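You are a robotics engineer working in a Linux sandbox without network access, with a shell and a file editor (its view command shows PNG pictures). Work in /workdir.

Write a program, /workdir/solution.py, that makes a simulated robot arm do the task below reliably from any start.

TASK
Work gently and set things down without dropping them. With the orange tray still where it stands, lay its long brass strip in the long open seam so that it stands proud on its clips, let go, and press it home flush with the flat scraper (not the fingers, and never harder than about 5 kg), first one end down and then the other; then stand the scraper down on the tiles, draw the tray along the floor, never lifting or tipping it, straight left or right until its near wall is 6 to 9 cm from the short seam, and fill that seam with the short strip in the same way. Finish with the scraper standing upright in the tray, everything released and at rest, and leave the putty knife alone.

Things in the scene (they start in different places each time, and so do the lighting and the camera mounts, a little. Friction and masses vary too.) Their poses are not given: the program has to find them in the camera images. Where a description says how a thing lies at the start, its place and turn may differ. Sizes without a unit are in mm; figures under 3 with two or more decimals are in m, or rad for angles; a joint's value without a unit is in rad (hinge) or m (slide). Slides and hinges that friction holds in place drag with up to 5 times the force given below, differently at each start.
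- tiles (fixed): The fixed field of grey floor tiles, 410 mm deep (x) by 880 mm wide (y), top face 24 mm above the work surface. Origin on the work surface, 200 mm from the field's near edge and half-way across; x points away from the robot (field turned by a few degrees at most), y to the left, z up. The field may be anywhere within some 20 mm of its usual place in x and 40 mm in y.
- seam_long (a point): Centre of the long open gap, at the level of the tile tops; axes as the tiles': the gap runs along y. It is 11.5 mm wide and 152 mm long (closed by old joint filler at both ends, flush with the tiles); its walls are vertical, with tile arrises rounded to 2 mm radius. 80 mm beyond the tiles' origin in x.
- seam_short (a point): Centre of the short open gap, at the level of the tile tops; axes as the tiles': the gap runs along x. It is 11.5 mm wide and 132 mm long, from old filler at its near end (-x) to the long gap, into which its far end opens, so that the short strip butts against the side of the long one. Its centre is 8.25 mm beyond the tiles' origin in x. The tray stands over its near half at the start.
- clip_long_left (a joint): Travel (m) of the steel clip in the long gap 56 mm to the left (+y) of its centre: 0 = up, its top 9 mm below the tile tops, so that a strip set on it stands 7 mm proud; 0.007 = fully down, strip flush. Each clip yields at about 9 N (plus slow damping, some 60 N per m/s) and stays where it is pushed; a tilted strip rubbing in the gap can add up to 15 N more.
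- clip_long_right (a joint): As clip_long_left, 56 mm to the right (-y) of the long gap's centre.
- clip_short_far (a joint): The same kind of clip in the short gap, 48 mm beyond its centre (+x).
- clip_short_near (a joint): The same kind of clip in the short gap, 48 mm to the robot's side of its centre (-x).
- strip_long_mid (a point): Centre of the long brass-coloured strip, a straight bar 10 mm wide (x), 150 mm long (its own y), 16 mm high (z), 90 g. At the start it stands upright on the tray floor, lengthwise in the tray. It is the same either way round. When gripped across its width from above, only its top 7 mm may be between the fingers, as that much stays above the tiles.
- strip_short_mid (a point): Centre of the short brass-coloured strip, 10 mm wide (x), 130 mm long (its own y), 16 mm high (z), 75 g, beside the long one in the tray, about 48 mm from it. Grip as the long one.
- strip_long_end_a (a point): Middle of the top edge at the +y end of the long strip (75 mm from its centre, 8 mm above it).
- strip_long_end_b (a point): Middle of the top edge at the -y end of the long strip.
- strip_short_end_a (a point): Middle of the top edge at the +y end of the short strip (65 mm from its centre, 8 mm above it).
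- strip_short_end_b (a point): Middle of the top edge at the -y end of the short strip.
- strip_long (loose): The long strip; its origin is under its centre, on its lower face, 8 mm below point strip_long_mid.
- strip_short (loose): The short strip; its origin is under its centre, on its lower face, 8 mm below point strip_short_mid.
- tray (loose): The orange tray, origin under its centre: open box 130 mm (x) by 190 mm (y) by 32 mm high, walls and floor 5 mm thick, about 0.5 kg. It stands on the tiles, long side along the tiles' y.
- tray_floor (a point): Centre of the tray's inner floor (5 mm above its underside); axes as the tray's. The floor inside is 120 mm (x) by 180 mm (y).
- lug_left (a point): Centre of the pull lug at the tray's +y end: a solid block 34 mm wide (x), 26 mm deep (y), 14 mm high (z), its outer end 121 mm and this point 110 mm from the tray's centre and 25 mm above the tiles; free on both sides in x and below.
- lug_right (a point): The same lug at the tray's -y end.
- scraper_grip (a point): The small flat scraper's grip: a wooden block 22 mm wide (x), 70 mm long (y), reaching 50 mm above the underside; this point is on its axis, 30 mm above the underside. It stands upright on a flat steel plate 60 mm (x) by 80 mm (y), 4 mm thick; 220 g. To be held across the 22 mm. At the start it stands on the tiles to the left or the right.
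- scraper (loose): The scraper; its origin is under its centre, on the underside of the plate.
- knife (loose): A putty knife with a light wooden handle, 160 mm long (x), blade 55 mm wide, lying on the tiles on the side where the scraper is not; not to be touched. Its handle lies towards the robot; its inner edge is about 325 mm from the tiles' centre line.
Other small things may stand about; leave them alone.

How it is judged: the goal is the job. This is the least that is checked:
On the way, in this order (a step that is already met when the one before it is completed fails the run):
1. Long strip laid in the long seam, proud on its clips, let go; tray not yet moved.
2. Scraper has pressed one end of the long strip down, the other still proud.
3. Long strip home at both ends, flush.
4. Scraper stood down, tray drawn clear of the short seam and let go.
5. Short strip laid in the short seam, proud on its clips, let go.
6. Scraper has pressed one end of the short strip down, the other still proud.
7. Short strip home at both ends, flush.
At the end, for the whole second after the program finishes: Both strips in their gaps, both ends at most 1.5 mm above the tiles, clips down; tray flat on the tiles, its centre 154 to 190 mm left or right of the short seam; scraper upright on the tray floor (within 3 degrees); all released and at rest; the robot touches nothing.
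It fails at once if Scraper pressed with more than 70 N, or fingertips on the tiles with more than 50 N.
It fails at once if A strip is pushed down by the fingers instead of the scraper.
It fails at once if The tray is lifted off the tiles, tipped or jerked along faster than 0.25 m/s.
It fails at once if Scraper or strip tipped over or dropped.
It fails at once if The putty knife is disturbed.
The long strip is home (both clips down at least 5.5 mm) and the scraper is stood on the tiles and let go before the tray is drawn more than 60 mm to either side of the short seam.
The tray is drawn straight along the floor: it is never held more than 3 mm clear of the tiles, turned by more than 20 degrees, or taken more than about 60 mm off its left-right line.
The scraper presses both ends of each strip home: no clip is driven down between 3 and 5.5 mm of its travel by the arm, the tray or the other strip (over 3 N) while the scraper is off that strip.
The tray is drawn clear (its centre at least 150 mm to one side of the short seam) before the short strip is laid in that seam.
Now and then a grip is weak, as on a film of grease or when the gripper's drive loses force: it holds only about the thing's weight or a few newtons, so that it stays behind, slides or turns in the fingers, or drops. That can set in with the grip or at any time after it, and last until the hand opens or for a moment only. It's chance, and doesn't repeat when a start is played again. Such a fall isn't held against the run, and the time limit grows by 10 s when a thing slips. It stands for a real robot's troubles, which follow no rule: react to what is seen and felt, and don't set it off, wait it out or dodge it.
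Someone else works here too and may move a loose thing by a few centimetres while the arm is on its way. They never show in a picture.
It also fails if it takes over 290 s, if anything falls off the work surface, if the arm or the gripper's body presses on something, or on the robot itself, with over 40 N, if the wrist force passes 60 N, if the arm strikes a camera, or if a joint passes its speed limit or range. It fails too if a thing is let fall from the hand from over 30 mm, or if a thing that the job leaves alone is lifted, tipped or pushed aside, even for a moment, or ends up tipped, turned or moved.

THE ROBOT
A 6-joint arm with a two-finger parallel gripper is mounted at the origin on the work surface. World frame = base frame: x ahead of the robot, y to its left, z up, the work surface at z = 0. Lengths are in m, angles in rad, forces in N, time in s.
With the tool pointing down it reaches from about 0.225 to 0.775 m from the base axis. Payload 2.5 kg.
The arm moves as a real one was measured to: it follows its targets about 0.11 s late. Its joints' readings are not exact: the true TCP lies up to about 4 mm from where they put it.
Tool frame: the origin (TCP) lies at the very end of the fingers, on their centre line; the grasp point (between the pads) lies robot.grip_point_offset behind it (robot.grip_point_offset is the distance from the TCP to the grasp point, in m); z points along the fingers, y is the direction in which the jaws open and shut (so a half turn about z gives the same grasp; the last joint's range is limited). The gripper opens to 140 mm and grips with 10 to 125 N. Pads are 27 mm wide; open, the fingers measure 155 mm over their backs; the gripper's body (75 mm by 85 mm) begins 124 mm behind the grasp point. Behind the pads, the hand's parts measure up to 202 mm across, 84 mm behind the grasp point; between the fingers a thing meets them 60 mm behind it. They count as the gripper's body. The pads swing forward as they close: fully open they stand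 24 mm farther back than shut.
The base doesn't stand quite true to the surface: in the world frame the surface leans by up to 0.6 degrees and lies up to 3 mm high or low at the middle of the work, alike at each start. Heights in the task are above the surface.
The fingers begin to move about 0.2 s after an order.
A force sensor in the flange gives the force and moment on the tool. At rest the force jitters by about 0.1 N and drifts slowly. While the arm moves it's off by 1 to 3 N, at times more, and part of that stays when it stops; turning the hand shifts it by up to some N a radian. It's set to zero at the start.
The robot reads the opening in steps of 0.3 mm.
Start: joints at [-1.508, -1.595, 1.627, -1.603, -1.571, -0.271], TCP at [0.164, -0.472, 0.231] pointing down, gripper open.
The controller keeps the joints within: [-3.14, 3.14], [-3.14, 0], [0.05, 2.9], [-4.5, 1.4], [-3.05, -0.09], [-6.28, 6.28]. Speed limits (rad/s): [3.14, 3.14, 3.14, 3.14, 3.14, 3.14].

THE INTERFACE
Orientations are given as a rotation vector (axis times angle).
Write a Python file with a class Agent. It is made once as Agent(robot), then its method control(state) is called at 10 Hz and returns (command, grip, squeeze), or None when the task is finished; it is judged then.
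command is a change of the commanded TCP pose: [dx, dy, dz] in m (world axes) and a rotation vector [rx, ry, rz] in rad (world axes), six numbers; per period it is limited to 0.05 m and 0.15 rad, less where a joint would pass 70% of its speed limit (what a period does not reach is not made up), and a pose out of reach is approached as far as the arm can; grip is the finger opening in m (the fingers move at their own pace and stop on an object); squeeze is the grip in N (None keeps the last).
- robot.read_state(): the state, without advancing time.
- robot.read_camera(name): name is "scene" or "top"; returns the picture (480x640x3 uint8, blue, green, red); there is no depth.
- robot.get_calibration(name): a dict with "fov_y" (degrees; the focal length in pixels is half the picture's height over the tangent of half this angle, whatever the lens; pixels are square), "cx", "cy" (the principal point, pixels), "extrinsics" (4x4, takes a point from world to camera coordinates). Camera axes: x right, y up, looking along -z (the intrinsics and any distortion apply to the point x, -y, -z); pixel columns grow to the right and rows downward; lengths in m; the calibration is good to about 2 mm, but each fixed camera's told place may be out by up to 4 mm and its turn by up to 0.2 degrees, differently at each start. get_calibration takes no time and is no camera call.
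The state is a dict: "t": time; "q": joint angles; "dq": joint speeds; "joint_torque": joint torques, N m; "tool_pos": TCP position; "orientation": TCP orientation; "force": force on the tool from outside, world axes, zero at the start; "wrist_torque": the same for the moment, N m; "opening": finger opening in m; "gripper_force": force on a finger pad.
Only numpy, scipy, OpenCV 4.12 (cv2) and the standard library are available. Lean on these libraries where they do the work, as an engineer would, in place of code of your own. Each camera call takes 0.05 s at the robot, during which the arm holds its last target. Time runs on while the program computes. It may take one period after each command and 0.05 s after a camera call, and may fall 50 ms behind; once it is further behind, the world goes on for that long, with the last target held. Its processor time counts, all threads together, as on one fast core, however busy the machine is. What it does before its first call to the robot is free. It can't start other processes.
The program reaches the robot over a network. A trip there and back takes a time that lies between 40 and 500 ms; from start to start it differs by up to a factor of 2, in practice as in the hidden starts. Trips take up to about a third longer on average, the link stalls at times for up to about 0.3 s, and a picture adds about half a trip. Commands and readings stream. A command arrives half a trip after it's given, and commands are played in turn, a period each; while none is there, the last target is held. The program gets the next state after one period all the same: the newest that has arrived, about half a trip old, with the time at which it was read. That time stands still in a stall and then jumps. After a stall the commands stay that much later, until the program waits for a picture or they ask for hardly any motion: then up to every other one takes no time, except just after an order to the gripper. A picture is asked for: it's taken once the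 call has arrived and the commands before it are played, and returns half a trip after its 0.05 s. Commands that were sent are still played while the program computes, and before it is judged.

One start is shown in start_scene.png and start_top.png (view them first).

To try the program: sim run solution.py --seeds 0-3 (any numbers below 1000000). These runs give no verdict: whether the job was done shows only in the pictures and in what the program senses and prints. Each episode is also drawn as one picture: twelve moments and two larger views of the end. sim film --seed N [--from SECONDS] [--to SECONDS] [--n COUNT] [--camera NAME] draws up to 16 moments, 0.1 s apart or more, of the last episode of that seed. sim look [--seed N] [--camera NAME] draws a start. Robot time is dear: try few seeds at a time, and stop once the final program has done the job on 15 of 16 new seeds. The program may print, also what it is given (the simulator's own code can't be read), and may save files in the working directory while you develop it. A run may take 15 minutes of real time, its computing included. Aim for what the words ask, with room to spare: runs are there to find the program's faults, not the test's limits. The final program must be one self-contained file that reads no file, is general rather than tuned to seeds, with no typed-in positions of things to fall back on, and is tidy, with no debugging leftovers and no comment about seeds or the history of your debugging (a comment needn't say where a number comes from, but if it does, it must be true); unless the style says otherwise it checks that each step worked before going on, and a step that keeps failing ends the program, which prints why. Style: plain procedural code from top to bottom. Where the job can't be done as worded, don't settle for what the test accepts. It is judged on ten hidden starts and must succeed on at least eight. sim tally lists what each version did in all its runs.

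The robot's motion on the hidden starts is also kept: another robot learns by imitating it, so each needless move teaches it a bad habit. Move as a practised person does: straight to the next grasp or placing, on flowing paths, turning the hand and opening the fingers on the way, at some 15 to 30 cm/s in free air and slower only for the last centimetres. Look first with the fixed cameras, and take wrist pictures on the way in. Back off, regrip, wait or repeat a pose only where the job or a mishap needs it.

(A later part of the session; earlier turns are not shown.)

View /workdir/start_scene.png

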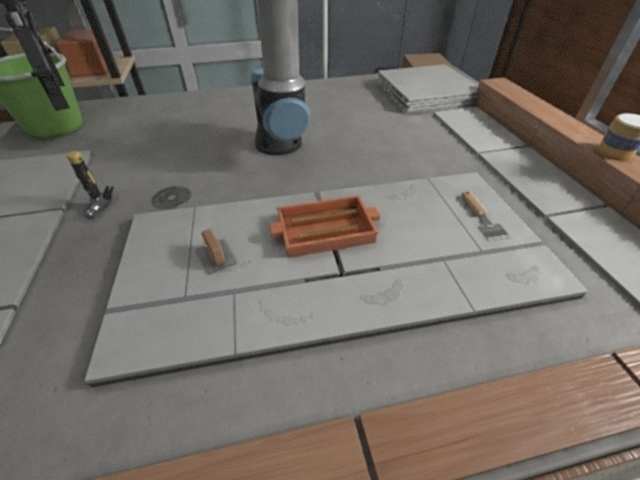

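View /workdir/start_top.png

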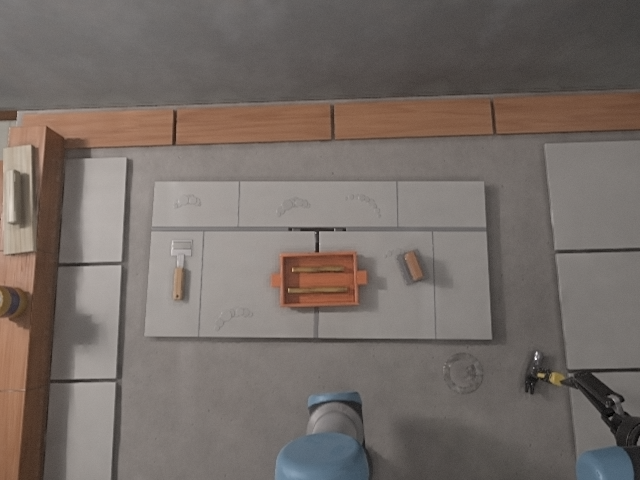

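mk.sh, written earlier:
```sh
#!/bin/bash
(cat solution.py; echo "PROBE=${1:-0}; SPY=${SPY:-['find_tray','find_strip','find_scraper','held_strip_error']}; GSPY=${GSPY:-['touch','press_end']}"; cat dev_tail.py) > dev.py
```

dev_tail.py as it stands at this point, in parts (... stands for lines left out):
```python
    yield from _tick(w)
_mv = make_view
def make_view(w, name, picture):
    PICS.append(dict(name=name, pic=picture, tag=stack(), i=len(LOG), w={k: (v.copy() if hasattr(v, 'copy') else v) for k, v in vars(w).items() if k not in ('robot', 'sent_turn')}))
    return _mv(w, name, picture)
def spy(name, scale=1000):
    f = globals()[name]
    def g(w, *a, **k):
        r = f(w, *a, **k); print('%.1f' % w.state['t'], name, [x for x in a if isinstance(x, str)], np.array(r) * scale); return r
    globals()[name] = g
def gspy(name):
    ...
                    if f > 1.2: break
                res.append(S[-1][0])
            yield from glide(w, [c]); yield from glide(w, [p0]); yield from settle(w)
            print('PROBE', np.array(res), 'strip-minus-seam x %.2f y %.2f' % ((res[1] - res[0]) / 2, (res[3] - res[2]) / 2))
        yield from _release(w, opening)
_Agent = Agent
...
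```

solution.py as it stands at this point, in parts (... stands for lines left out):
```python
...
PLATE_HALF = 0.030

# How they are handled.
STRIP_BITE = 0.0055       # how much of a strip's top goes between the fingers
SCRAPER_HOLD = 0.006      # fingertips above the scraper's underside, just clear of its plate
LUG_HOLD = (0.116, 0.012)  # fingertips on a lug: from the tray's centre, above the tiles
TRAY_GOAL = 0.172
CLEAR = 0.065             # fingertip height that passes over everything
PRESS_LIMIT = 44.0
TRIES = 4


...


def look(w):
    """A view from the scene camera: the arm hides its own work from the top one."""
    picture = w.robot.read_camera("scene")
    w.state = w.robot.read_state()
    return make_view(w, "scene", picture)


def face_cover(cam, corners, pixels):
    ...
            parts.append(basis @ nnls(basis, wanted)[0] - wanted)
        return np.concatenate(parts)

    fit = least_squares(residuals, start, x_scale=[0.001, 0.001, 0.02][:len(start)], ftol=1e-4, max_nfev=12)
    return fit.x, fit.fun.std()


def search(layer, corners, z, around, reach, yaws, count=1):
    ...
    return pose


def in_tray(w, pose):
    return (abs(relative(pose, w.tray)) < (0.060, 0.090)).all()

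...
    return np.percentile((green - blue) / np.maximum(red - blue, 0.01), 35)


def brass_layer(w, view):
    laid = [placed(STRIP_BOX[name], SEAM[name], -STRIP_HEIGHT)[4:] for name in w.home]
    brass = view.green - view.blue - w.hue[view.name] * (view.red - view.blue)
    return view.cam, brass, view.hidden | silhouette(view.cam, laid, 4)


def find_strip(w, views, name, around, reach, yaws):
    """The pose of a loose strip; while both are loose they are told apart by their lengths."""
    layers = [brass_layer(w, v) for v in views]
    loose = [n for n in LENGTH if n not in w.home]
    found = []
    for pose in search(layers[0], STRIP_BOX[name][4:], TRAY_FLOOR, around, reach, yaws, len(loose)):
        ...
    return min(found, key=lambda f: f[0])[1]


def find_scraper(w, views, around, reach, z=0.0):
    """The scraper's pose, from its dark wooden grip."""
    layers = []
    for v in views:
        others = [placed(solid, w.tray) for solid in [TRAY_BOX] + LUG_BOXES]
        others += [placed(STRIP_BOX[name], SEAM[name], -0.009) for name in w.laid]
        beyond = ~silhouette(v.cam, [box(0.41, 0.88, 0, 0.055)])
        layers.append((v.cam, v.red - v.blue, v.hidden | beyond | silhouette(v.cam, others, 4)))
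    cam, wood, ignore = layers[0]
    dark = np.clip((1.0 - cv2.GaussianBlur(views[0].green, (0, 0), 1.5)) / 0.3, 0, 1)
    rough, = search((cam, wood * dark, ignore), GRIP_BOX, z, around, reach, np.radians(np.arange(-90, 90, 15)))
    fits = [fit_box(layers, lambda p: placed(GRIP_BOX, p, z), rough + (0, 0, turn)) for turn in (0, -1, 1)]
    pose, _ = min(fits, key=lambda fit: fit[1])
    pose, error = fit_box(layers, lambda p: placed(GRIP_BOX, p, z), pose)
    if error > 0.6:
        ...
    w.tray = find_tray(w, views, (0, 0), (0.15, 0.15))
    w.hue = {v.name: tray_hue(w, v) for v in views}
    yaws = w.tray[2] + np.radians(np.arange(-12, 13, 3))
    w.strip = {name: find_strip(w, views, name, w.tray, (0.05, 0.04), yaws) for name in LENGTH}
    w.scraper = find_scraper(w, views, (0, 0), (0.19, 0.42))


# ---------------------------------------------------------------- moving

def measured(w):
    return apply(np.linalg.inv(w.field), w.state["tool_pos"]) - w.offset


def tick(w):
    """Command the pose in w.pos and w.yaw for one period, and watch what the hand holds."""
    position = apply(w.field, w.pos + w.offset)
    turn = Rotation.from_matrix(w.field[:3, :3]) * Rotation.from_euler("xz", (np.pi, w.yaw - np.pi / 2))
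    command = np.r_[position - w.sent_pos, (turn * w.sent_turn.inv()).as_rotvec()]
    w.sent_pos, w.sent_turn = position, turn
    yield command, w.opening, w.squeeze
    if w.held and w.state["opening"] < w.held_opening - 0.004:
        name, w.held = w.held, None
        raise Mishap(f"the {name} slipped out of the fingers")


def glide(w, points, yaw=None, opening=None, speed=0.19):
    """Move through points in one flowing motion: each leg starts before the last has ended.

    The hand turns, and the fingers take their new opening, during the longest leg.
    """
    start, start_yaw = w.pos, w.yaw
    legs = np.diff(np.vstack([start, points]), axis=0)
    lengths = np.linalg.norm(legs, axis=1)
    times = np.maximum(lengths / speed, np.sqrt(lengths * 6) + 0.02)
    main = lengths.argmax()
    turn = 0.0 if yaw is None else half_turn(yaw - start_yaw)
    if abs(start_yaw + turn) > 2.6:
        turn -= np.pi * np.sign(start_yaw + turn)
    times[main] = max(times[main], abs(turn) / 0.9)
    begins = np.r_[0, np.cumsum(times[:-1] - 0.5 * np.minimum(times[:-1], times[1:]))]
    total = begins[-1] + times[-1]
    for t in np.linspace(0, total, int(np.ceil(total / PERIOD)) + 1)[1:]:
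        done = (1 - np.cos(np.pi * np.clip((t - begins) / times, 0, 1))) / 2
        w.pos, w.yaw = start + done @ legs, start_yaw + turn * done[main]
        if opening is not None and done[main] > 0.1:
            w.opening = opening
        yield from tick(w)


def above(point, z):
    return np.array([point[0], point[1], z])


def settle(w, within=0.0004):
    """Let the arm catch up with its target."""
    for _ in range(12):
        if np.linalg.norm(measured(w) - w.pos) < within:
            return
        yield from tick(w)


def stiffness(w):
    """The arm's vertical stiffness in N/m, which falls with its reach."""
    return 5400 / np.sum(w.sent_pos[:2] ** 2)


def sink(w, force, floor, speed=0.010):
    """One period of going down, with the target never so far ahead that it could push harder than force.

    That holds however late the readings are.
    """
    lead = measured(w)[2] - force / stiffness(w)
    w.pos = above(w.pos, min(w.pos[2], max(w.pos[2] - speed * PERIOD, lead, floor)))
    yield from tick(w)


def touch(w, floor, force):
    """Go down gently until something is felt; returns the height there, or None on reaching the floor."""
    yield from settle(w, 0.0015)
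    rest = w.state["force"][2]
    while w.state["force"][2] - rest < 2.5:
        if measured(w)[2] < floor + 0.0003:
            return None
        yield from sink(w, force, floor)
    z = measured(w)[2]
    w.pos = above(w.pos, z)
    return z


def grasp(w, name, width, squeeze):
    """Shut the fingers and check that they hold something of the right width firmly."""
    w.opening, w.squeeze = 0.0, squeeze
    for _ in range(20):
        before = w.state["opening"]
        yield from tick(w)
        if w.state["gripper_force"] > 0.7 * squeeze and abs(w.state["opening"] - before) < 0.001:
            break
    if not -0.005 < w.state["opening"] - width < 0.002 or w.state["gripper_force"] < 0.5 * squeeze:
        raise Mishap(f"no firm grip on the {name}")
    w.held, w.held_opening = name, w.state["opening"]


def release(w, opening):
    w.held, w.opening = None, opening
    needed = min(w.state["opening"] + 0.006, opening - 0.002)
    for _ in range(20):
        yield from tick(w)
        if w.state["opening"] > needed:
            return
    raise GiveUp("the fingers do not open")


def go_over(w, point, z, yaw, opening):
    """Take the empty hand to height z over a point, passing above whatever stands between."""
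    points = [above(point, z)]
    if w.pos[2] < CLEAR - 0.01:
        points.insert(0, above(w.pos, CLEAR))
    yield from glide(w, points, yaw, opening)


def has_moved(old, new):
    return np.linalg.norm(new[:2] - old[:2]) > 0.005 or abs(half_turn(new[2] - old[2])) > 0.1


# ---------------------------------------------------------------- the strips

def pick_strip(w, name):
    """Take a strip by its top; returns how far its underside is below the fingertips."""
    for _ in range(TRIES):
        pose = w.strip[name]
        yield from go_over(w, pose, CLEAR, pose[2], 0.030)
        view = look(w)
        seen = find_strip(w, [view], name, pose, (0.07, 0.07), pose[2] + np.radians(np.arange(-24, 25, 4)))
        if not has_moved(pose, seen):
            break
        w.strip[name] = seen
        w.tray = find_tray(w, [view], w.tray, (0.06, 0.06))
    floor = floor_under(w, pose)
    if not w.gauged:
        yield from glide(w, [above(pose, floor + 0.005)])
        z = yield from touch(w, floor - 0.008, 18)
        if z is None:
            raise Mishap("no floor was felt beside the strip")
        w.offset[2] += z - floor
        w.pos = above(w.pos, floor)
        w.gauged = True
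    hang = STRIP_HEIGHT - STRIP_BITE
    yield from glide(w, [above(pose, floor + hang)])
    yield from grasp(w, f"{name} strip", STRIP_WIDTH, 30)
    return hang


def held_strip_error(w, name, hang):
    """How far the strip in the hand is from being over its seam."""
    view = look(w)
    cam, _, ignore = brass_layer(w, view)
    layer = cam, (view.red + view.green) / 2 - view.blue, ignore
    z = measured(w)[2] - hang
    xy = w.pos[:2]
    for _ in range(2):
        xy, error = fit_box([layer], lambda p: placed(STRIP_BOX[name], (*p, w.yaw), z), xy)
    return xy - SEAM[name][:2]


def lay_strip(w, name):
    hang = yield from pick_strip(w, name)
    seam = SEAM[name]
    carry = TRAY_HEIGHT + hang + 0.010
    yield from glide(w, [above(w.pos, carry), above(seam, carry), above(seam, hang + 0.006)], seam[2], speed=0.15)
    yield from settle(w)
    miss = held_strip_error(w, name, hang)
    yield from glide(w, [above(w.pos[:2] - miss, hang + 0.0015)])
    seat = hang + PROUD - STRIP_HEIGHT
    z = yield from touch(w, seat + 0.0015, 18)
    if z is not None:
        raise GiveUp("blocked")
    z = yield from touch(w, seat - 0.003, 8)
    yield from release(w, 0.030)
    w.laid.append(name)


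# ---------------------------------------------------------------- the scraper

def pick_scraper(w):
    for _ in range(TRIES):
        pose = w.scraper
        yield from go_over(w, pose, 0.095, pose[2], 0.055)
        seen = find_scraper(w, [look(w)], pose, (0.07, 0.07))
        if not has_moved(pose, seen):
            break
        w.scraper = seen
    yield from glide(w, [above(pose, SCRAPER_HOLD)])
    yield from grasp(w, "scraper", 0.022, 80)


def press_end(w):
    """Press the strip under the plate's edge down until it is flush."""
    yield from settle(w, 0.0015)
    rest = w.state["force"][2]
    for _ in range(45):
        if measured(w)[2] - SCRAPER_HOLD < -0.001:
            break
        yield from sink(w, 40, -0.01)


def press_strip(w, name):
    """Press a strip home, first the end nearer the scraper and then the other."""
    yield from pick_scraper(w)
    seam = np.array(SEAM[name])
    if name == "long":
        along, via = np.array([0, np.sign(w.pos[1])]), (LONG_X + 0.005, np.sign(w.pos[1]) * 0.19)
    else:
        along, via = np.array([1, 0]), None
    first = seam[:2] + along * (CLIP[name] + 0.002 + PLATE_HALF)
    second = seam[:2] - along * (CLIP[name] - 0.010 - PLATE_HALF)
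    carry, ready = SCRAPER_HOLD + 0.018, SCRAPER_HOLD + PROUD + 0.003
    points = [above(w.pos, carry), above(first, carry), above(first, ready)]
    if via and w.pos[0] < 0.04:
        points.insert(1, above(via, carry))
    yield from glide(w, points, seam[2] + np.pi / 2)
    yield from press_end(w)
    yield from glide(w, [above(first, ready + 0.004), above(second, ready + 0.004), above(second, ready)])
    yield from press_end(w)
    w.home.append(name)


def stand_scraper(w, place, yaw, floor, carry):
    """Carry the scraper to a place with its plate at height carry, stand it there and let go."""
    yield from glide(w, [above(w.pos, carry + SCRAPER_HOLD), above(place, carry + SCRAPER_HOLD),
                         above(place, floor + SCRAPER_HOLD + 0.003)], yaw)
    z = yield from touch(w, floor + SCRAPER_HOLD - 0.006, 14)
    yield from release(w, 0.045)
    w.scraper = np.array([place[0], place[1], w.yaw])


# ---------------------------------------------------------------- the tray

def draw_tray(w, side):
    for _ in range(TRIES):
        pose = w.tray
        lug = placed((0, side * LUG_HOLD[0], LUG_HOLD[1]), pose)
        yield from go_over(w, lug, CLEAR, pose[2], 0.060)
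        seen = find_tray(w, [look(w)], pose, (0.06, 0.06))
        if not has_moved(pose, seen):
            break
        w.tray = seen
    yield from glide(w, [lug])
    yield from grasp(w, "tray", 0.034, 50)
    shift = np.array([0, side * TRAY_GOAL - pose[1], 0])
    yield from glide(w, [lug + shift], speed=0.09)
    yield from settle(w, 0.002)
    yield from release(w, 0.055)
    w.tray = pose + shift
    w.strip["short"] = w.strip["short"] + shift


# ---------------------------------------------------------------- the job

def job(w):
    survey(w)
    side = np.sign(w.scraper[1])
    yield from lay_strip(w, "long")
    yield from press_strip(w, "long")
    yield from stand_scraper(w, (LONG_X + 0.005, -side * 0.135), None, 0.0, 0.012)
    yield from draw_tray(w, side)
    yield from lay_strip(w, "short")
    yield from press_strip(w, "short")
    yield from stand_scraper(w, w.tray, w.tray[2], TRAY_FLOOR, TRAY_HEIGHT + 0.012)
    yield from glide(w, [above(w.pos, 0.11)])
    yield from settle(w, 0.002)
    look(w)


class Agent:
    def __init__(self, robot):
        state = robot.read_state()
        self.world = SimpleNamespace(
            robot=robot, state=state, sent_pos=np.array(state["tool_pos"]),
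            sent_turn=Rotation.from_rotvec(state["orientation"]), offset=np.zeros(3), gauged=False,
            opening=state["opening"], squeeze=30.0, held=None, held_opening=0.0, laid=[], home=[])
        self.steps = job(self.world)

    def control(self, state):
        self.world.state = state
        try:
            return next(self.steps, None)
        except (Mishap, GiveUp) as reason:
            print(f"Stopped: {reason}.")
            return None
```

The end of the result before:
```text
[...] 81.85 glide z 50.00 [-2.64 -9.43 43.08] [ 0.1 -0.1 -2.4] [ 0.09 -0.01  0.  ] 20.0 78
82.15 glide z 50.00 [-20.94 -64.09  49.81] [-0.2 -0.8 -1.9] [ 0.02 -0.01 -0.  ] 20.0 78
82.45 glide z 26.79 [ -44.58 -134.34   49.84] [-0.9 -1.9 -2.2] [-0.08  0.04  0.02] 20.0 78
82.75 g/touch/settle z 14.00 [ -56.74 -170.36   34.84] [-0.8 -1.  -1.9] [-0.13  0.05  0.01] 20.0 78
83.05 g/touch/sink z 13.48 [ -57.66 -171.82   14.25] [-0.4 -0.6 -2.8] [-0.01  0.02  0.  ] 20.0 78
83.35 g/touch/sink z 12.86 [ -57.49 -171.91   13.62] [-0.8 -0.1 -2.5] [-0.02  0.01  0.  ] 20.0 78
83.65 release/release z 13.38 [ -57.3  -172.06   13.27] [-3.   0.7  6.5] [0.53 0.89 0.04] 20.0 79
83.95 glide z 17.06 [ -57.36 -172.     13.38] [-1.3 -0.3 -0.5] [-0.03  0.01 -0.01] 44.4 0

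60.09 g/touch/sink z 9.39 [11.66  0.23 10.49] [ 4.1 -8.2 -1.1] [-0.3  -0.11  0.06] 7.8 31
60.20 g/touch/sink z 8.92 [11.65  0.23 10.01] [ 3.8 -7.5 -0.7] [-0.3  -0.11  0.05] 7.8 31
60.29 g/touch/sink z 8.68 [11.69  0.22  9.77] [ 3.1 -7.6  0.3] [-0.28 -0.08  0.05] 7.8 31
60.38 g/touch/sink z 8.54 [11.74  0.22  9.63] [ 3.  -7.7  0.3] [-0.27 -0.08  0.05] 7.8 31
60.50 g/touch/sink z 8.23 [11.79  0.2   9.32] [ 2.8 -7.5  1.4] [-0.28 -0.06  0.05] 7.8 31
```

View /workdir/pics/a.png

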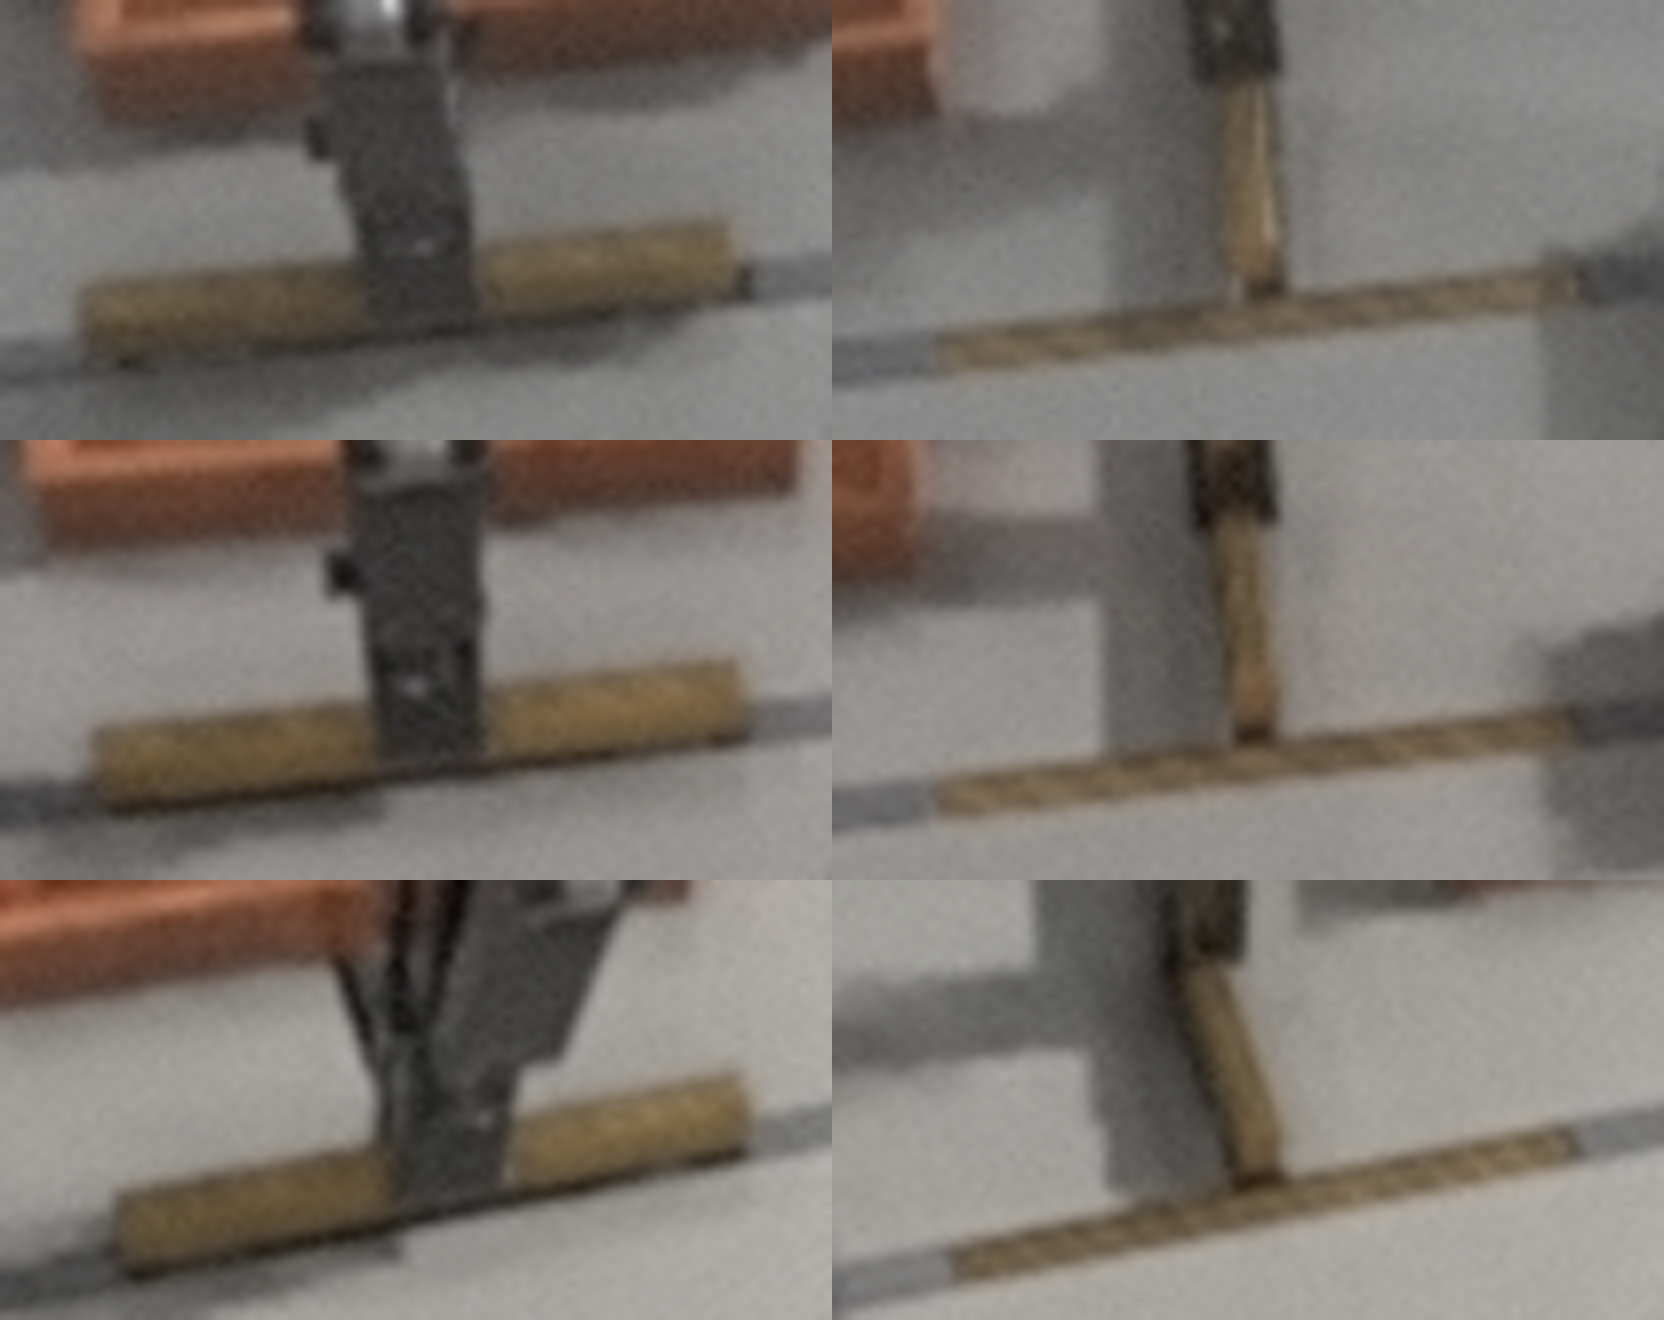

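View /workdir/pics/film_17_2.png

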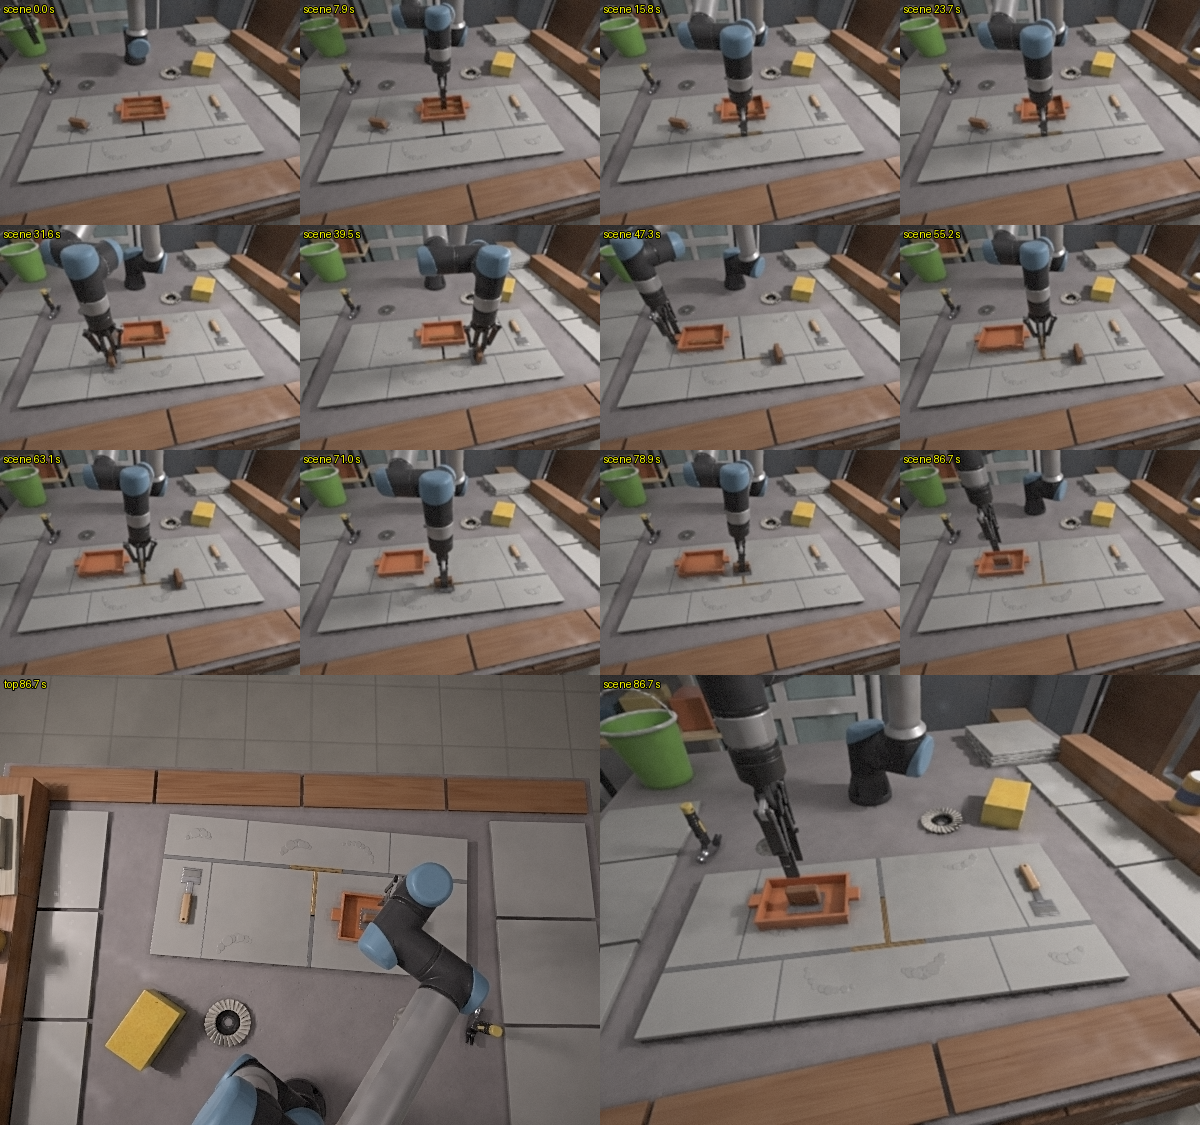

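```bash
cd /workdir; python3 - <<'E'
s=open('solution.py').read()
head=s[:s.index('# ---------------------------------------------------------------- moving')]
head=head.replace('''    """A view from the scene camera: the arm hides its own work from the top one."""
    picture = w.robot.read_camera("scene")
    w.state = w.robot.read_state()
    return make_view(w, "scene", picture)
''','''    """A view from the scene camera (the arm hides its work from the top one), kept until the arm moves."""
    if w.view is None:
        picture = w.robot.read_camera("scene")
        w.state = w.robot.read_state()
        w.view = make_view(w, "scene", picture)
    return w.view
''')
head=head.replace('''    fit = least_squares(residuals, start, x_scale=[0.001, 0.001, 0.02][:len(start)], ftol=1e-4, max_nfev=12)
    return fit.x, fit.fun.std()
''','''    unit = np.array([0.002, 0.002, 0.04][:len(start)])
    fit = least_squares(lambda step: residuals(start + step * unit), 0 * unit, ftol=1e-4, max_nfev=12)
    return start + fit.x * unit, fit.fun.std()
''')
head=head.replace('''def brass_layer(w, view):
    laid = [placed(STRIP_BOX[name], SEAM[name], -STRIP_HEIGHT)[4:] for name in w.home]
    brass = view.green - view.blue - w.hue[view.name] * (view.red - view.blue)
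    return view.cam, brass, view.hidden | silhouette(view.cam, laid, 4)
''','''def brass_layer(w, view, name):
    """Brass against tiles or tray, leaving out the other strip once that is in its seam."""
    other = [placed(STRIP_BOX[n], SEAM[n], -STRIP_HEIGHT)[4:] for n in w.laid if n != name]
    brass = view.green - view.blue - w.hue[view.name] * (view.red - view.blue)
    return view.cam, brass, view.hidden | silhouette(view.cam, other, 4)


def yellow_layer(w, view, name):
    """The stronger contrast of brass against bare tiles."""
    cam, _, ignore = brass_layer(w, view, name)
    return cam, (view.red + view.green) / 2 - view.blue, ignore | silhouette(cam, tray_solids(w), 4)
''')
head=head.replace('''brass_layer(w, v) for v in views]
    loose = [n for n in LENGTH if n not in w.home]''','''brass_layer(w, v, name) for v in views]
    loose = [n for n in LENGTH if n not in w.laid]''')
head=head.replace('''def in_tray(w, pose):''','''def tray_solids(w):
    return [placed(solid, w.tray) for solid in [TRAY_BOX] + LUG_BOXES]


def in_tray(w, pose):''')
head=head.replace('''        others = [placed(solid, w.tray) for solid in [TRAY_BOX] + LUG_BOXES]
        others += [placed''','''        others = tray_solids(w) + [placed''')
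head=head.replace('''def find_scraper(w, views, around, reach, z=0.0):''','''def end_heights(w, view, name):
    """How high the two ends of a strip stand above the tiles, or None if it is not in its seam."""
    def corners(heights):
        solid = STRIP_BOX[name].copy()
        solid[4:, 2] = np.repeat(heights, 2)
        solid[:4, 2] = np.minimum(solid[4:, 2] - 0.0001, 0)
        return placed(solid, SEAM[name])

    heights, error = fit_box([yellow_layer(w, view, name)], corners, np.array([0.004, 0.004]), shaded=False)
    return heights if error < 0.6 else None


def find_scraper(w, views, around, reach):''')
head=head.replace('GRIP_BOX, z, around','GRIP_BOX, 0, around').replace('placed(GRIP_BOX, p, z)','placed(GRIP_BOX, p)')
head=head.replace('''PRESS_LIMIT = 44.0
''','''PRESS_FORCES = (32.0, 45.0)
''')
tail='''# ---------------------------------------------------------------- moving

def measured(w):
    """Where the fingertips were last read to be."""
    return apply(np.linalg.inv(w.field), w.state["tool_pos"]) - w.offset


def tick(w):
    """Command the pose in w.pos and w.yaw for one period, and watch what the hand holds."""
    position = apply(w.field, w.pos + w.offset)
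    turn = Rotation.from_matrix(w.field[:3, :3]) * Rotation.from_euler("xz", (np.pi, w.yaw - np.pi / 2))
    command = np.r_[position - w.sent_pos, (turn * w.sent_turn.inv()).as_rotvec()]
    w.sent_pos, w.sent_turn, w.view = position, turn, None
    yield command, w.opening, w.squeeze
    w.forces = w.forces[-11:] + [w.state["force"][2]]
    if w.held and w.state["opening"] < WIDTH[w.held] - 0.006:
        name = w.held
        note_place(w)
        w.held = None
        raise Mishap(f"the {LABEL[name]} slipped out of the fingers")


def note_place(w):
    """Remember that the thing in the hand is where the hand is."""
    if w.held != "tray":
        w.pose[w.held] = np.r_[measured(w)[:2], w.yaw]
    w.unsure.add(w.held)


def glide(w, points, yaw=None, opening=None, speed=0.19):
    """Move through points in one flowing motion: each leg starts before the last has ended.

    The hand turns, and the fingers take their new opening, during the longest leg.
    """
    start, start_yaw = w.pos, w.yaw
    legs = np.diff(np.vstack([start, points]), axis=0)
    lengths = np.linalg.norm(legs, axis=1)
    times = np.maximum(lengths / speed, np.sqrt(lengths * 6) + 0.02)
    main = np.linalg.norm(legs[:, :2], axis=1).argmax()
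    turn = 0.0 if yaw is None else half_turn(yaw - start_yaw)
    if abs(start_yaw + turn) > 3.5:
        turn -= np.pi * np.sign(start_yaw + turn)
    times[main] = max(times[main], abs(turn) / 0.9)
    begins = np.r_[0, np.cumsum(times[:-1] - 0.5 * np.minimum(times[:-1], times[1:]))]
    total = begins[-1] + times[-1]
    for t in np.linspace(0, total, int(np.ceil(total / PERIOD)) + 1)[1:]:
        done = (1 - np.cos(np.pi * np.clip((t - begins) / times, 0, 1))) / 2
        w.pos, w.yaw = start + done @ legs, start_yaw + turn * done[main]
        if opening is not None and done[main] > 0.1:
            w.opening = opening
        yield from tick(w)


def above(point, z):
    return np.array([point[0], point[1], z])


def go_over(w, point, z, yaw, opening):
    """Take the empty hand to height z over a point, passing above whatever stands between."""
    points = [above(point, z)]
    if np.linalg.norm(points[0] - w.pos) < 0.001:
        return
    if w.pos[2] < CLEAR - 0.01:
        points.insert(0, above(w.pos, CLEAR))
    yield from glide(w, points, yaw, opening)


def come_down(w, point, yaw):
    """Lower the open hand to a point, first moving across if the thing there has shifted."""
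    shifted = np.linalg.norm(point[:2] - w.pos[:2]) > 0.001
    yield from glide(w, [above(point, w.pos[2]), point] if shifted else [point], yaw)


def settle(w, within):
    """Let the arm catch up with its target."""
    for _ in range(10):
        if np.linalg.norm(measured(w) - w.pos) < within:
            return
        yield from tick(w)


def free_force(w):
    """The vertical force reading without contact, even if the last move has just ended on something."""
    return min(w.forces[-1], np.median(w.forces) + 1.5)


def sink(w, force, floor, speed=0.010):
    """One period of going down, with the target never so far ahead that it could push harder than force.

    That holds however late the readings are. The arm's stiffness falls with its reach.
    """
    stiffness = 5400 / np.sum(w.sent_pos[:2] ** 2)
    lead = measured(w)[2] - force / stiffness
    w.pos = above(w.pos, min(w.pos[2], max(w.pos[2] - speed * PERIOD, lead, floor)))
    yield from tick(w)


def touch(w, floor, force_at, give=False):
    """Go down gently until something is felt; returns the height there, or None on reaching the floor.

    force_at gives the greatest force allowed at a height. With give, the hand follows a push from the side.
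    """
    yield from settle(w, 0.0015)
    rest = free_force(w)
    deadline = w.state["t"] + 12
    while w.state["force"][2] - rest < 2.5:
        here = measured(w)
        if here[2] < floor + 0.0003 or w.state["t"] > deadline:
            return None
        push = here[:2] - w.pos[:2]
        if give and here[2] < STRIP_HANG and np.linalg.norm(push) > 0.0002:
            w.pos = above(w.pos[:2] + 0.3 * push, w.pos[2])
        yield from sink(w, force_at(here[2]), floor)
    w.pos = above(w.pos, measured(w)[2])
    return w.pos[2]


def grasp(w, name):
    """Shut the fingers and check that they hold something of the right width firmly."""
    w.opening, w.squeeze = 0.0, SQUEEZE[name]
    for _ in range(15):
        before = w.state["opening"]
        yield from tick(w)
        if w.state["gripper_force"] > 0.7 * w.squeeze and abs(w.state["opening"] - before) < 0.001:
            break
    if not -0.005 < w.state["opening"] - WIDTH[name] < 0.002 or w.state["gripper_force"] < 0.5 * w.squeeze:
        w.unsure.add(name)
        raise Mishap(f"no firm grip on the {LABEL[name]} (the fingers are {1000 * w.state['opening']:.0f} mm apart)")
    w.held = name


def release(w, name):
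    """Open the fingers clear of a thing."""
    w.held, w.opening = None, OPENING[name]
    for _ in range(20):
        yield from tick(w)
        if w.state["opening"] > WIDTH[name] + 0.004:
            return
    raise GiveUp("the fingers do not open")


def update_pose(w, name, seen, tolerance):
    """Take a new sighting if the thing may have moved; else the first, from two cameras, is the better."""
    old = w.pose[name]
    moved = np.linalg.norm(seen[:2] - old[:2]) > tolerance or abs(half_turn(seen[2] - old[2])) > 20 * tolerance
    if moved or name in w.unsure:
        w.pose[name] = seen
    w.unsure.discard(name)


def set_down(w, place, yaw, floor, carry, via=()):
    """Carry what the hand holds to a place, with its underside at height carry; stand it there and let go."""
    name = w.held
    hang = SCRAPER_HOLD if name == "scraper" else STRIP_HANG
    route = [above(point, carry + hang) for point in (w.pos, *via, place)]
    yield from glide(w, route + [above(place, floor + hang + 0.004)], yaw)
    z = yield from touch(w, floor + hang - 0.006, lambda z: 16)
    w.pose[name] = np.r_[w.pos[:2], w.yaw]
    yield from release(w, name)
    if z is None:
        w.unsure.add(name)
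        raise Mishap(f"the {LABEL[name]} was not felt to touch down")


# ---------------------------------------------------------------- the strips

def go_over_strip(w, name):
    yield from go_over(w, w.pose[name], CLEAR, w.pose[name][2], OPENING[name])


def pick_strip(w, name):
    """Take a strip by its top. The first time, the fingertips gauge the floor beside it."""
    yield from go_over_strip(w, name)
    update_pose(w, "tray", find_tray(w, [look(w)], w.pose["tray"], (0.06, 0.06)), 0.005)
    turns = np.arange(-90, 90, 4) if name in w.unsure else np.arange(-24, 25, 4)
    seen = find_strip(w, [look(w)], name, w.pose[name], (0.08, 0.08), w.pose[name][2] + np.radians(turns))
    update_pose(w, name, seen, 0.003)
    pose = w.pose[name]
    floor = floor_under(w, pose)
    if w.gauged:
        yield from come_down(w, above(pose, floor + STRIP_HANG), pose[2])
    else:
        yield from come_down(w, above(pose, floor + 0.004), pose[2])
        z = yield from touch(w, floor - 0.010, lambda z: 26)
        if z is None:
            raise Mishap("no floor was felt beside the strip")
        w.offset[2], w.gauged = z - floor, True
        w.pos = above(w.pos, floor)
        yield from glide(w, [above(pose, floor + STRIP_HANG)])
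    yield from grasp(w, name)


def strip_miss(w, name, hang):
    """How far the strip in the hand is from being over its seam."""
    layer = yellow_layer(w, look(w), name)
    z, xy = measured(w)[2] - hang, w.pos[:2]
    for _ in range(2):
        xy, error = fit_box([layer], lambda p: placed(STRIP_BOX[name], (*p, w.yaw), z), xy)
    if error > 0.6 or np.linalg.norm(xy - w.pos[:2]) > 0.015:
        raise Mishap(f"the {LABEL[name]} does not sit right in the fingers")
    return xy - SEAM[name][:2]


def insert_strip(w, name):
    """Line the held strip up with its seam and lower it on to the clips; if it catches, try a little along."""
    seam = SEAM[name]
    along = placed((0, 1, 0), (0, 0, seam[2]))[:2]
    seat = STRIP_HANG + PROUD - STRIP_HEIGHT
    yield from settle(w, 0.0005)
    aim = w.pos[:2] - strip_miss(w, name, STRIP_HANG)
    for shift in (0, 0.0016, -0.0016, 0.0032, -0.0032):
        start = above(aim + shift * along, STRIP_HANG + 0.002)
        yield from glide(w, [above(w.pos, start[2]), start] if shift else [start])
        z = yield from touch(w, seat - 0.003, lambda z: 20 if z > seat + 0.003 else 9, give=True)
        if z is not None and z < seat + 0.003:
            return
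    raise Mishap(f"the {LABEL[name]} does not go into its seam")


def lay_strip(w, name):
    """Bring a strip from where it stands into its seam, proud on the clips, and let go."""
    yield from pick_strip(w, name)
    seam = SEAM[name]
    hover = above(seam, STRIP_HANG + 0.014)
    carry = STRIP_HANG + (TRAY_HEIGHT + 0.010 if in_tray(w, w.pos) else 0.014)
    yield from glide(w, [above(w.pos, carry), above(seam, carry), hover], seam[2], speed=0.15)
    yield from insert_strip(w, name)
    note_place(w)
    yield from release(w, name)
    yield from go_over_scraper(w)
    heights = end_heights(w, look(w), name)
    w.laid.append(name)


# ---------------------------------------------------------------- the scraper

def go_over_scraper(w):
    yield from go_over(w, w.pose["scraper"], 0.095, w.pose["scraper"][2], OPENING["scraper"])


def pick_scraper(w):
    yield from go_over_scraper(w)
    update_pose(w, "scraper", find_scraper(w, [look(w)], w.pose["scraper"], (0.09, 0.09)), 0.007)
    yield from come_down(w, above(w.pose["scraper"], SCRAPER_HOLD), w.pose["scraper"][2])
    yield from grasp(w, "scraper")


def round_tray(w, start, end):
    """A point by which the scraper passes the tray's far corner, if its straight way is too close."""
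    for point in np.linspace(start[:2], end[:2], 20):
        x, y = np.maximum(abs(relative(point, w.pose["tray"])) - (0.065, 0.121), 0)
        if np.hypot(x, y) < 0.055 and abs(start[1] - w.pose["tray"][1]) > 0.121:
            return [placed((0.135, np.sign(start[1] - w.pose["tray"][1]) * 0.175, 0), w.pose["tray"])]
    return []


def press_end(w):
    """Press the strip under the plate's edge down until it stops, flush."""
    w.squeeze = PRESS_SQUEEZE
    yield from settle(w, 0.0015)
    rest, met, track = free_force(w), None, []
    deadline = w.state["t"] + 12
    for limit in PRESS_FORCES:
        while True:
            z, t, force = measured(w)[2], w.state["t"], w.state["force"][2] - rest
            if met is None and force > 3:
                met = z
            track.append((t, z))
            before = [height for time, height in track if time < t - 0.18]
            if force > 0.7 * limit and before and before[-1] - z < 0.0003:
                break
            if t > deadline or z < SCRAPER_HOLD - 0.006 or w.state["opening"] > WIDTH["scraper"] + 0.002:
                raise Mishap("the scraper gave way in the fingers")
            yield from sink(w, limit, -0.01)
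        if met - z > PROUD - 0.0012 or z < SCRAPER_HOLD + 0.0015:
            w.pos, w.squeeze = above(w.pos, z), SQUEEZE["scraper"]
            return
    raise Mishap("the strip does not go down under the greatest allowed force")


def press_strip(w, name):
    """Press a strip home, first the end nearer the scraper and then the other, and keep hold of the scraper.

    The plate's edge is put on one clip at a time, so that the strip does not see-saw on it.
    """
    yield from pick_scraper(w)
    seam = np.array(SEAM[name])
    along = placed((0, 1, 0), (0, 0, seam[2]))[:2]
    along *= np.sign(along @ (w.pos[:2] - seam[:2]))
    first = seam[:2] + along * (CLIP[name] + 0.002 + PLATE_HALF)
    second = seam[:2] - along * (CLIP[name] - 0.010 - PLATE_HALF)
    carry, ready = SCRAPER_HOLD + 0.018, SCRAPER_HOLD + PROUD + 0.003
    route = [above(point, carry) for point in (w.pos, *round_tray(w, w.pos, first), first)]
    yield from glide(w, route + [above(first, ready)], seam[2] + np.pi / 2)
    yield from press_end(w)
    yield from glide(w, [above(first, ready + 0.004), above(second, ready + 0.004), above(second, ready)])
    yield from press_end(w)


def rest_scraper(w):
    """Stand the scraper on the tiles beyond the long seam's end, on the side the tray does not go to."""
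    yield from set_down(w, (LONG_X + 0.005, -w.side * 0.135), None, 0.0, 0.014)


def press_long_strip(w):
    yield from press_strip(w, "long")
    yield from rest_scraper(w)
    yield from go_over_lug(w)
    heights = end_heights(w, look(w), "long")


def stow_scraper(w):
    """Stand the scraper in the middle of the tray."""
    if not w.held:
        yield from pick_scraper(w)
    tray = w.pose["tray"]
    yield from set_down(w, tray, tray[2], TRAY_FLOOR, TRAY_HEIGHT + 0.012)
    yield from glide(w, [above(w.pos, 0.11)])
    yield from settle(w, 0.002)
    find_tray(w, [look(w)], w.pose["tray"], (0.06, 0.06))


# ---------------------------------------------------------------- the tray

def lug_point(w):
    return placed((0, w.side * LUG_HOLD[0], LUG_HOLD[1]), w.pose["tray"])


def go_over_lug(w):
    yield from go_over(w, lug_point(w), CLEAR, w.pose["tray"][2], OPENING["tray"])


def draw_tray(w):
    """Draw the tray by its leading lug until it is clear of the short seam."""
    yield from go_over_lug(w)
    before = w.pose["tray"]
    update_pose(w, "tray", find_tray(w, [look(w)], before, (0.06, 0.12)), 0.005)
    yield from come_down(w, lug_point(w), w.pose["tray"][2])
    yield from grasp(w, "tray")
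    shift = np.array([0, w.side * TRAY_GOAL - w.pose["tray"][1], 0])
    yield from glide(w, [w.pos + shift], speed=0.09)
    yield from settle(w, 0.003)
    yield from release(w, "tray")
    w.pose["tray"] = w.pose["tray"] + shift
    w.pose["short"] = w.pose["short"] + np.r_[(w.pose["tray"] - before)[:2], 0]
    yield from go_over_strip(w, "short")
    update_pose(w, "tray", find_tray(w, [look(w)], w.pose["tray"], (0.06, 0.12)), 0.005)
    if abs(w.side * w.pose["tray"][1] - TRAY_GOAL) > 0.010:
        raise Mishap("the tray did not come the whole way")


# ---------------------------------------------------------------- the job

def empty_hand(w):
    """After a mishap, put down what is still held, or open the fingers."""
    if w.held == "scraper":
        w.squeeze = SQUEEZE["scraper"]
        yield from rest_scraper(w)
    elif w.held in LENGTH:
        beside = (LONG_X + 0.030, 0) if w.held == "long" else (0, -w.side * 0.030)
        yield from set_down(w, beside, None, 0.0, 0.008)
    elif w.opening == 0:
        yield from release(w, "tray" if w.state["opening"] > 0.026 else "long")


def attempt(w, step, *args):
    """Do a step, and again after a mishap, a few times at most."""
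    for number in range(TRIES):
        try:
            if number:
                yield from empty_hand(w)
            return (yield from step(w, *args))
        except Mishap as mishap:
            print(f"{w.state['t']:.0f} s: {mishap}.")
    raise GiveUp(f"{step.__name__.replace('_', ' ')} failed {TRIES} times")


def job(w):
    survey(w)
    w.side = np.sign(w.pose["scraper"][1])
    yield from attempt(w, lay_strip, "long")
    yield from attempt(w, press_long_strip)
    yield from attempt(w, draw_tray)
    yield from attempt(w, lay_strip, "short")
    yield from attempt(w, press_strip, "short")
    yield from attempt(w, stow_scraper)


class Agent:
    def __init__(self, robot):
        state = robot.read_state()
        self.world = SimpleNamespace(
            robot=robot, state=state, forces=[], view=None,
            sent_pos=np.array(state["tool_pos"]), sent_turn=Rotation.from_rotvec(state["orientation"]),
            offset=np.zeros(3), gauged=False, opening=state["opening"], squeeze=None,
            held=None, pose={}, unsure=set(), laid=[])
        self.steps = job(self.world)

    def control(self, state):
        self.world.state = state
        try:
            return next(self.steps, None)
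        except (Mishap, GiveUp) as reason:
            print(f"Stopped: {reason}.")
            return None
'''
head=head.replace('''    w.strip = {name: find_strip(w, views, name, w.tray, (0.05, 0.04), yaws) for name in LENGTH}
    w.scraper =''','''    for name in LENGTH:
        w.pose[name] = find_strip(w, views, name, w.tray, (0.05, 0.04), yaws)
    w.pose["scraper"] =''').replace('w.tray','w.pose["tray"]')
head=head.replace('''STRIP_BITE = 0.0055       # how much of a strip's top goes between the fingers
''','''LABEL = {"long": "long strip", "short": "short strip", "scraper": "scraper", "tray": "tray"}
WIDTH = {"long": 0.010, "short": 0.010, "scraper": 0.022, "tray": 0.034}
OPENING = {"long": 0.030, "short": 0.030, "scraper": 0.052, "tray": 0.060}
SQUEEZE = {"long": 40.0, "short": 40.0, "scraper": 25.0, "tray": 50.0}
PRESS_SQUEEZE = 80.0
STRIP_HANG = 0.0105       # a strip's underside below the fingertips, so that they hold its top 5.5 mm
''')
open('solution.py','w').write(head+tail)
d=open('dev_tail.py').read()
d=d.replace("def release(w, opening):\n        if w.held and 'strip' in w.held:","def release(w, opening):\n        if w.held in LENGTH and w.pos[2] < 0.006:").replace("np.array(r) * scale","np.array(r if r is not None else np.nan) * scale").replace("not in ('robot', 'sent_turn')","not in ('robot', 'sent_turn', 'view')")
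d=d.replace("""            print('PROBE', np.array(res), 'strip-minus-seam x %.2f y %.2f' % ((res[1] - res[0]) / 2, (res[3] - res[2]) / 2))""","""            mid = c[:2] * 1000 + ((res[0] - res[1]) / 2, (res[2] - res[3]) / 2); LOG[-1]['probe'] = (w.held, mid, res)
            print('PROBE', np.array(res), 'true miss at hover', np.array(SEAM[w.held][:2]) * 1000 - mid)""")
open('dev_tail.py','w').write(d)
E
sed -i "s/'held_strip_error'/'strip_miss','end_heights'/" mk.sh; mkdir -p old; mv runs/* old/; SPY="['strip_miss','end_heights']" ./mk.sh 1; sim run dev.py --seeds 0,3,4,6 | grep -v drawn
```

```text
seed 0: ran (28.71 s, 0.88 s of it while the program computed)
  peaks (forces smoothed over 0.04 s; joint_speed as a share of its limit): {'wrist_N': 21.71, 'joint_speed': 0.29}
  printed:
    8.6 touch 0.4438441785422492 at [-75.37   7.99   0.44] F 1.5 n 34
    11.7 strip_miss ['long'] [ 0.53 -1.54]
    13.4 touch 8.5227518559835 at [79.55  1.75  8.52] F 2.4 n 14
    17.4 touch 1.3868267816430417 at [79.52  3.13  1.39] F 2.6 n 37
    Traceback (most recent call last):
      File "/workdir/dev.py", line 888, in control
        try: r = _Agent.control(s, state)
                 ~~~~~~~~~~~~~~^^^^^^^^^^
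      File "/workdir/dev.py", line 827, in control
        return next(self.steps, None)
      File "/workdir/dev.py", line 806, in job
        yield from attempt(w, lay_strip, "long")
      File "/workdir/dev.py", line 797, in attempt
        return (yield from step(w, *args))
                ^^^^^^^^^^^^^^^^^^^^^^^^^
      File "/workdir/dev.py", line 654, in lay_strip
        yield from release(w, name)
      File "/workdir/dev.py", line 881, in release
        yield from glide(w, [c]); yield from glide(w, [p0]); yield from settle(w)
                                                                        ~~~~~~^^^
    TypeError: settle() missing 1 required positional argument: 'within'
    saved 556_-64 offset [ 0.    0.   -4.56]
seed 3: ran (25.94 s, 1.04 s of it while the program computed)
  peaks (forces smoothed over 0.04 s; joint_speed as a share of its limit): {'wrist_N': 14.42, 'joint_speed': 0.28}
  printed:
    8.0 touch 2.1843543689811127 at [-87.08   1.43   2.18] F 1.3 n 24
    11.1 strip_miss ['long'] [ 0.67 -0.54]
    14.9 touch 0.8688639197965966 at [79.38  0.54  0.87] F 0.6 n 35
    Traceback (most recent call last):
      File "/workdir/dev.py", line 888, in control
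        try: r = _Agent.control(s, state)
                 ~~~~~~~~~~~~~~^^^^^^^^^^
      File "/workdir/dev.py", line 827, in control
        return next(self.steps, None)
      File "/workdir/dev.py", line 806, in job
        yield from attempt(w, lay_strip, "long")
      File "/workdir/dev.py", line 797, in attempt
        return (yield from step(w, *args))
                ^^^^^^^^^^^^^^^^^^^^^^^^^
      File "/workdir/dev.py", line 654, in lay_strip
        yield from release(w, name)
      File "/workdir/dev.py", line 881, in release
        yield from glide(w, [c]); yield from glide(w, [p0]); yield from settle(w)
                                                                        ~~~~~~^^^
    TypeError: settle() missing 1 required positional argument: 'within'
    saved 586_31 offset [ 0.    0.   -2.82]
seed 4: ran (24.12 s, 0.97 s of it while the program computed)
  peaks (forces smoothed over 0.04 s; joint_speed as a share of its limit): {'wrist_N': 21.24, 'joint_speed': 0.28}
  printed:
    7.4 touch 2.2164409857545198 at [-30.38  -4.63   2.22] F 2.4 n 22
    10.1 strip_miss ['long'] [-1.79  0.43]
    13.6 touch 1.418190326184502 at [81.78 -0.43  1.42] F 0.3 n 32
    Traceback (most recent call last):
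      File "/workdir/dev.py", line 888, in control
        try: r = _Agent.control(s, state)
                 ~~~~~~~~~~~~~~^^^^^^^^^^
      File "/workdir/dev.py", line 827, in control
        return next(self.steps, None)
      File "/workdir/dev.py", line 806, in job
        yield from attempt(w, lay_strip, "long")
      File "/workdir/dev.py", line 797, in attempt
        return (yield from step(w, *args))
                ^^^^^^^^^^^^^^^^^^^^^^^^^
      File "/workdir/dev.py", line 654, in lay_strip
        yield from release(w, name)
      File "/workdir/dev.py", line 881, in release
        yield from glide(w, [c]); yield from glide(w, [p0]); yield from settle(w)
                                                                        ~~~~~~^^^
    TypeError: settle() missing 1 required positional argument: 'within'
    saved 524_-65 offset [ 0.    0.   -2.78]
seed 6: ran (27.6 s, 0.72 s of it while the program computed)
  peaks (forces smoothed over 0.04 s; joint_speed as a share of its limit): {'wrist_N': 18.68, 'joint_speed': 0.29}
  printed:
    8.0 touch 2.0239884628944007 at [-77.65  16.79   2.02] F 1.8 n 28
    11.0 strip_miss ['long'] [-0.07  3.38]
    12.6 touch 9.025426233187469 at [80.06 -3.33  9.03] F 1.0 n 13
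    17.4 touch 0.7372235737325662 at [80.1  -1.78  0.74] F 0.0 n 45
    Traceback (most recent call last):
      File "/workdir/dev.py", line 888, in control
        try: r = _Agent.control(s, state)
                 ~~~~~~~~~~~~~~^^^^^^^^^^
      File "/workdir/dev.py", line 827, in control
        return next(self.steps, None)
      File "/workdir/dev.py", line 806, in job
        yield from attempt(w, lay_strip, "long")
      File "/workdir/dev.py", line 797, in attempt
        return (yield from step(w, *args))
                ^^^^^^^^^^^^^^^^^^^^^^^^^
      File "/workdir/dev.py", line 654, in lay_strip
        yield from release(w, name)
      File "/workdir/dev.py", line 881, in release
        yield from glide(w, [c]); yield from glide(w, [p0]); yield from settle(w)
                                                                        ~~~~~~^^^
    TypeError: settle() missing 1 required positional argument: 'within'
    saved 535_-4 offset [ 0.    0.   -2.98]
4 run
```

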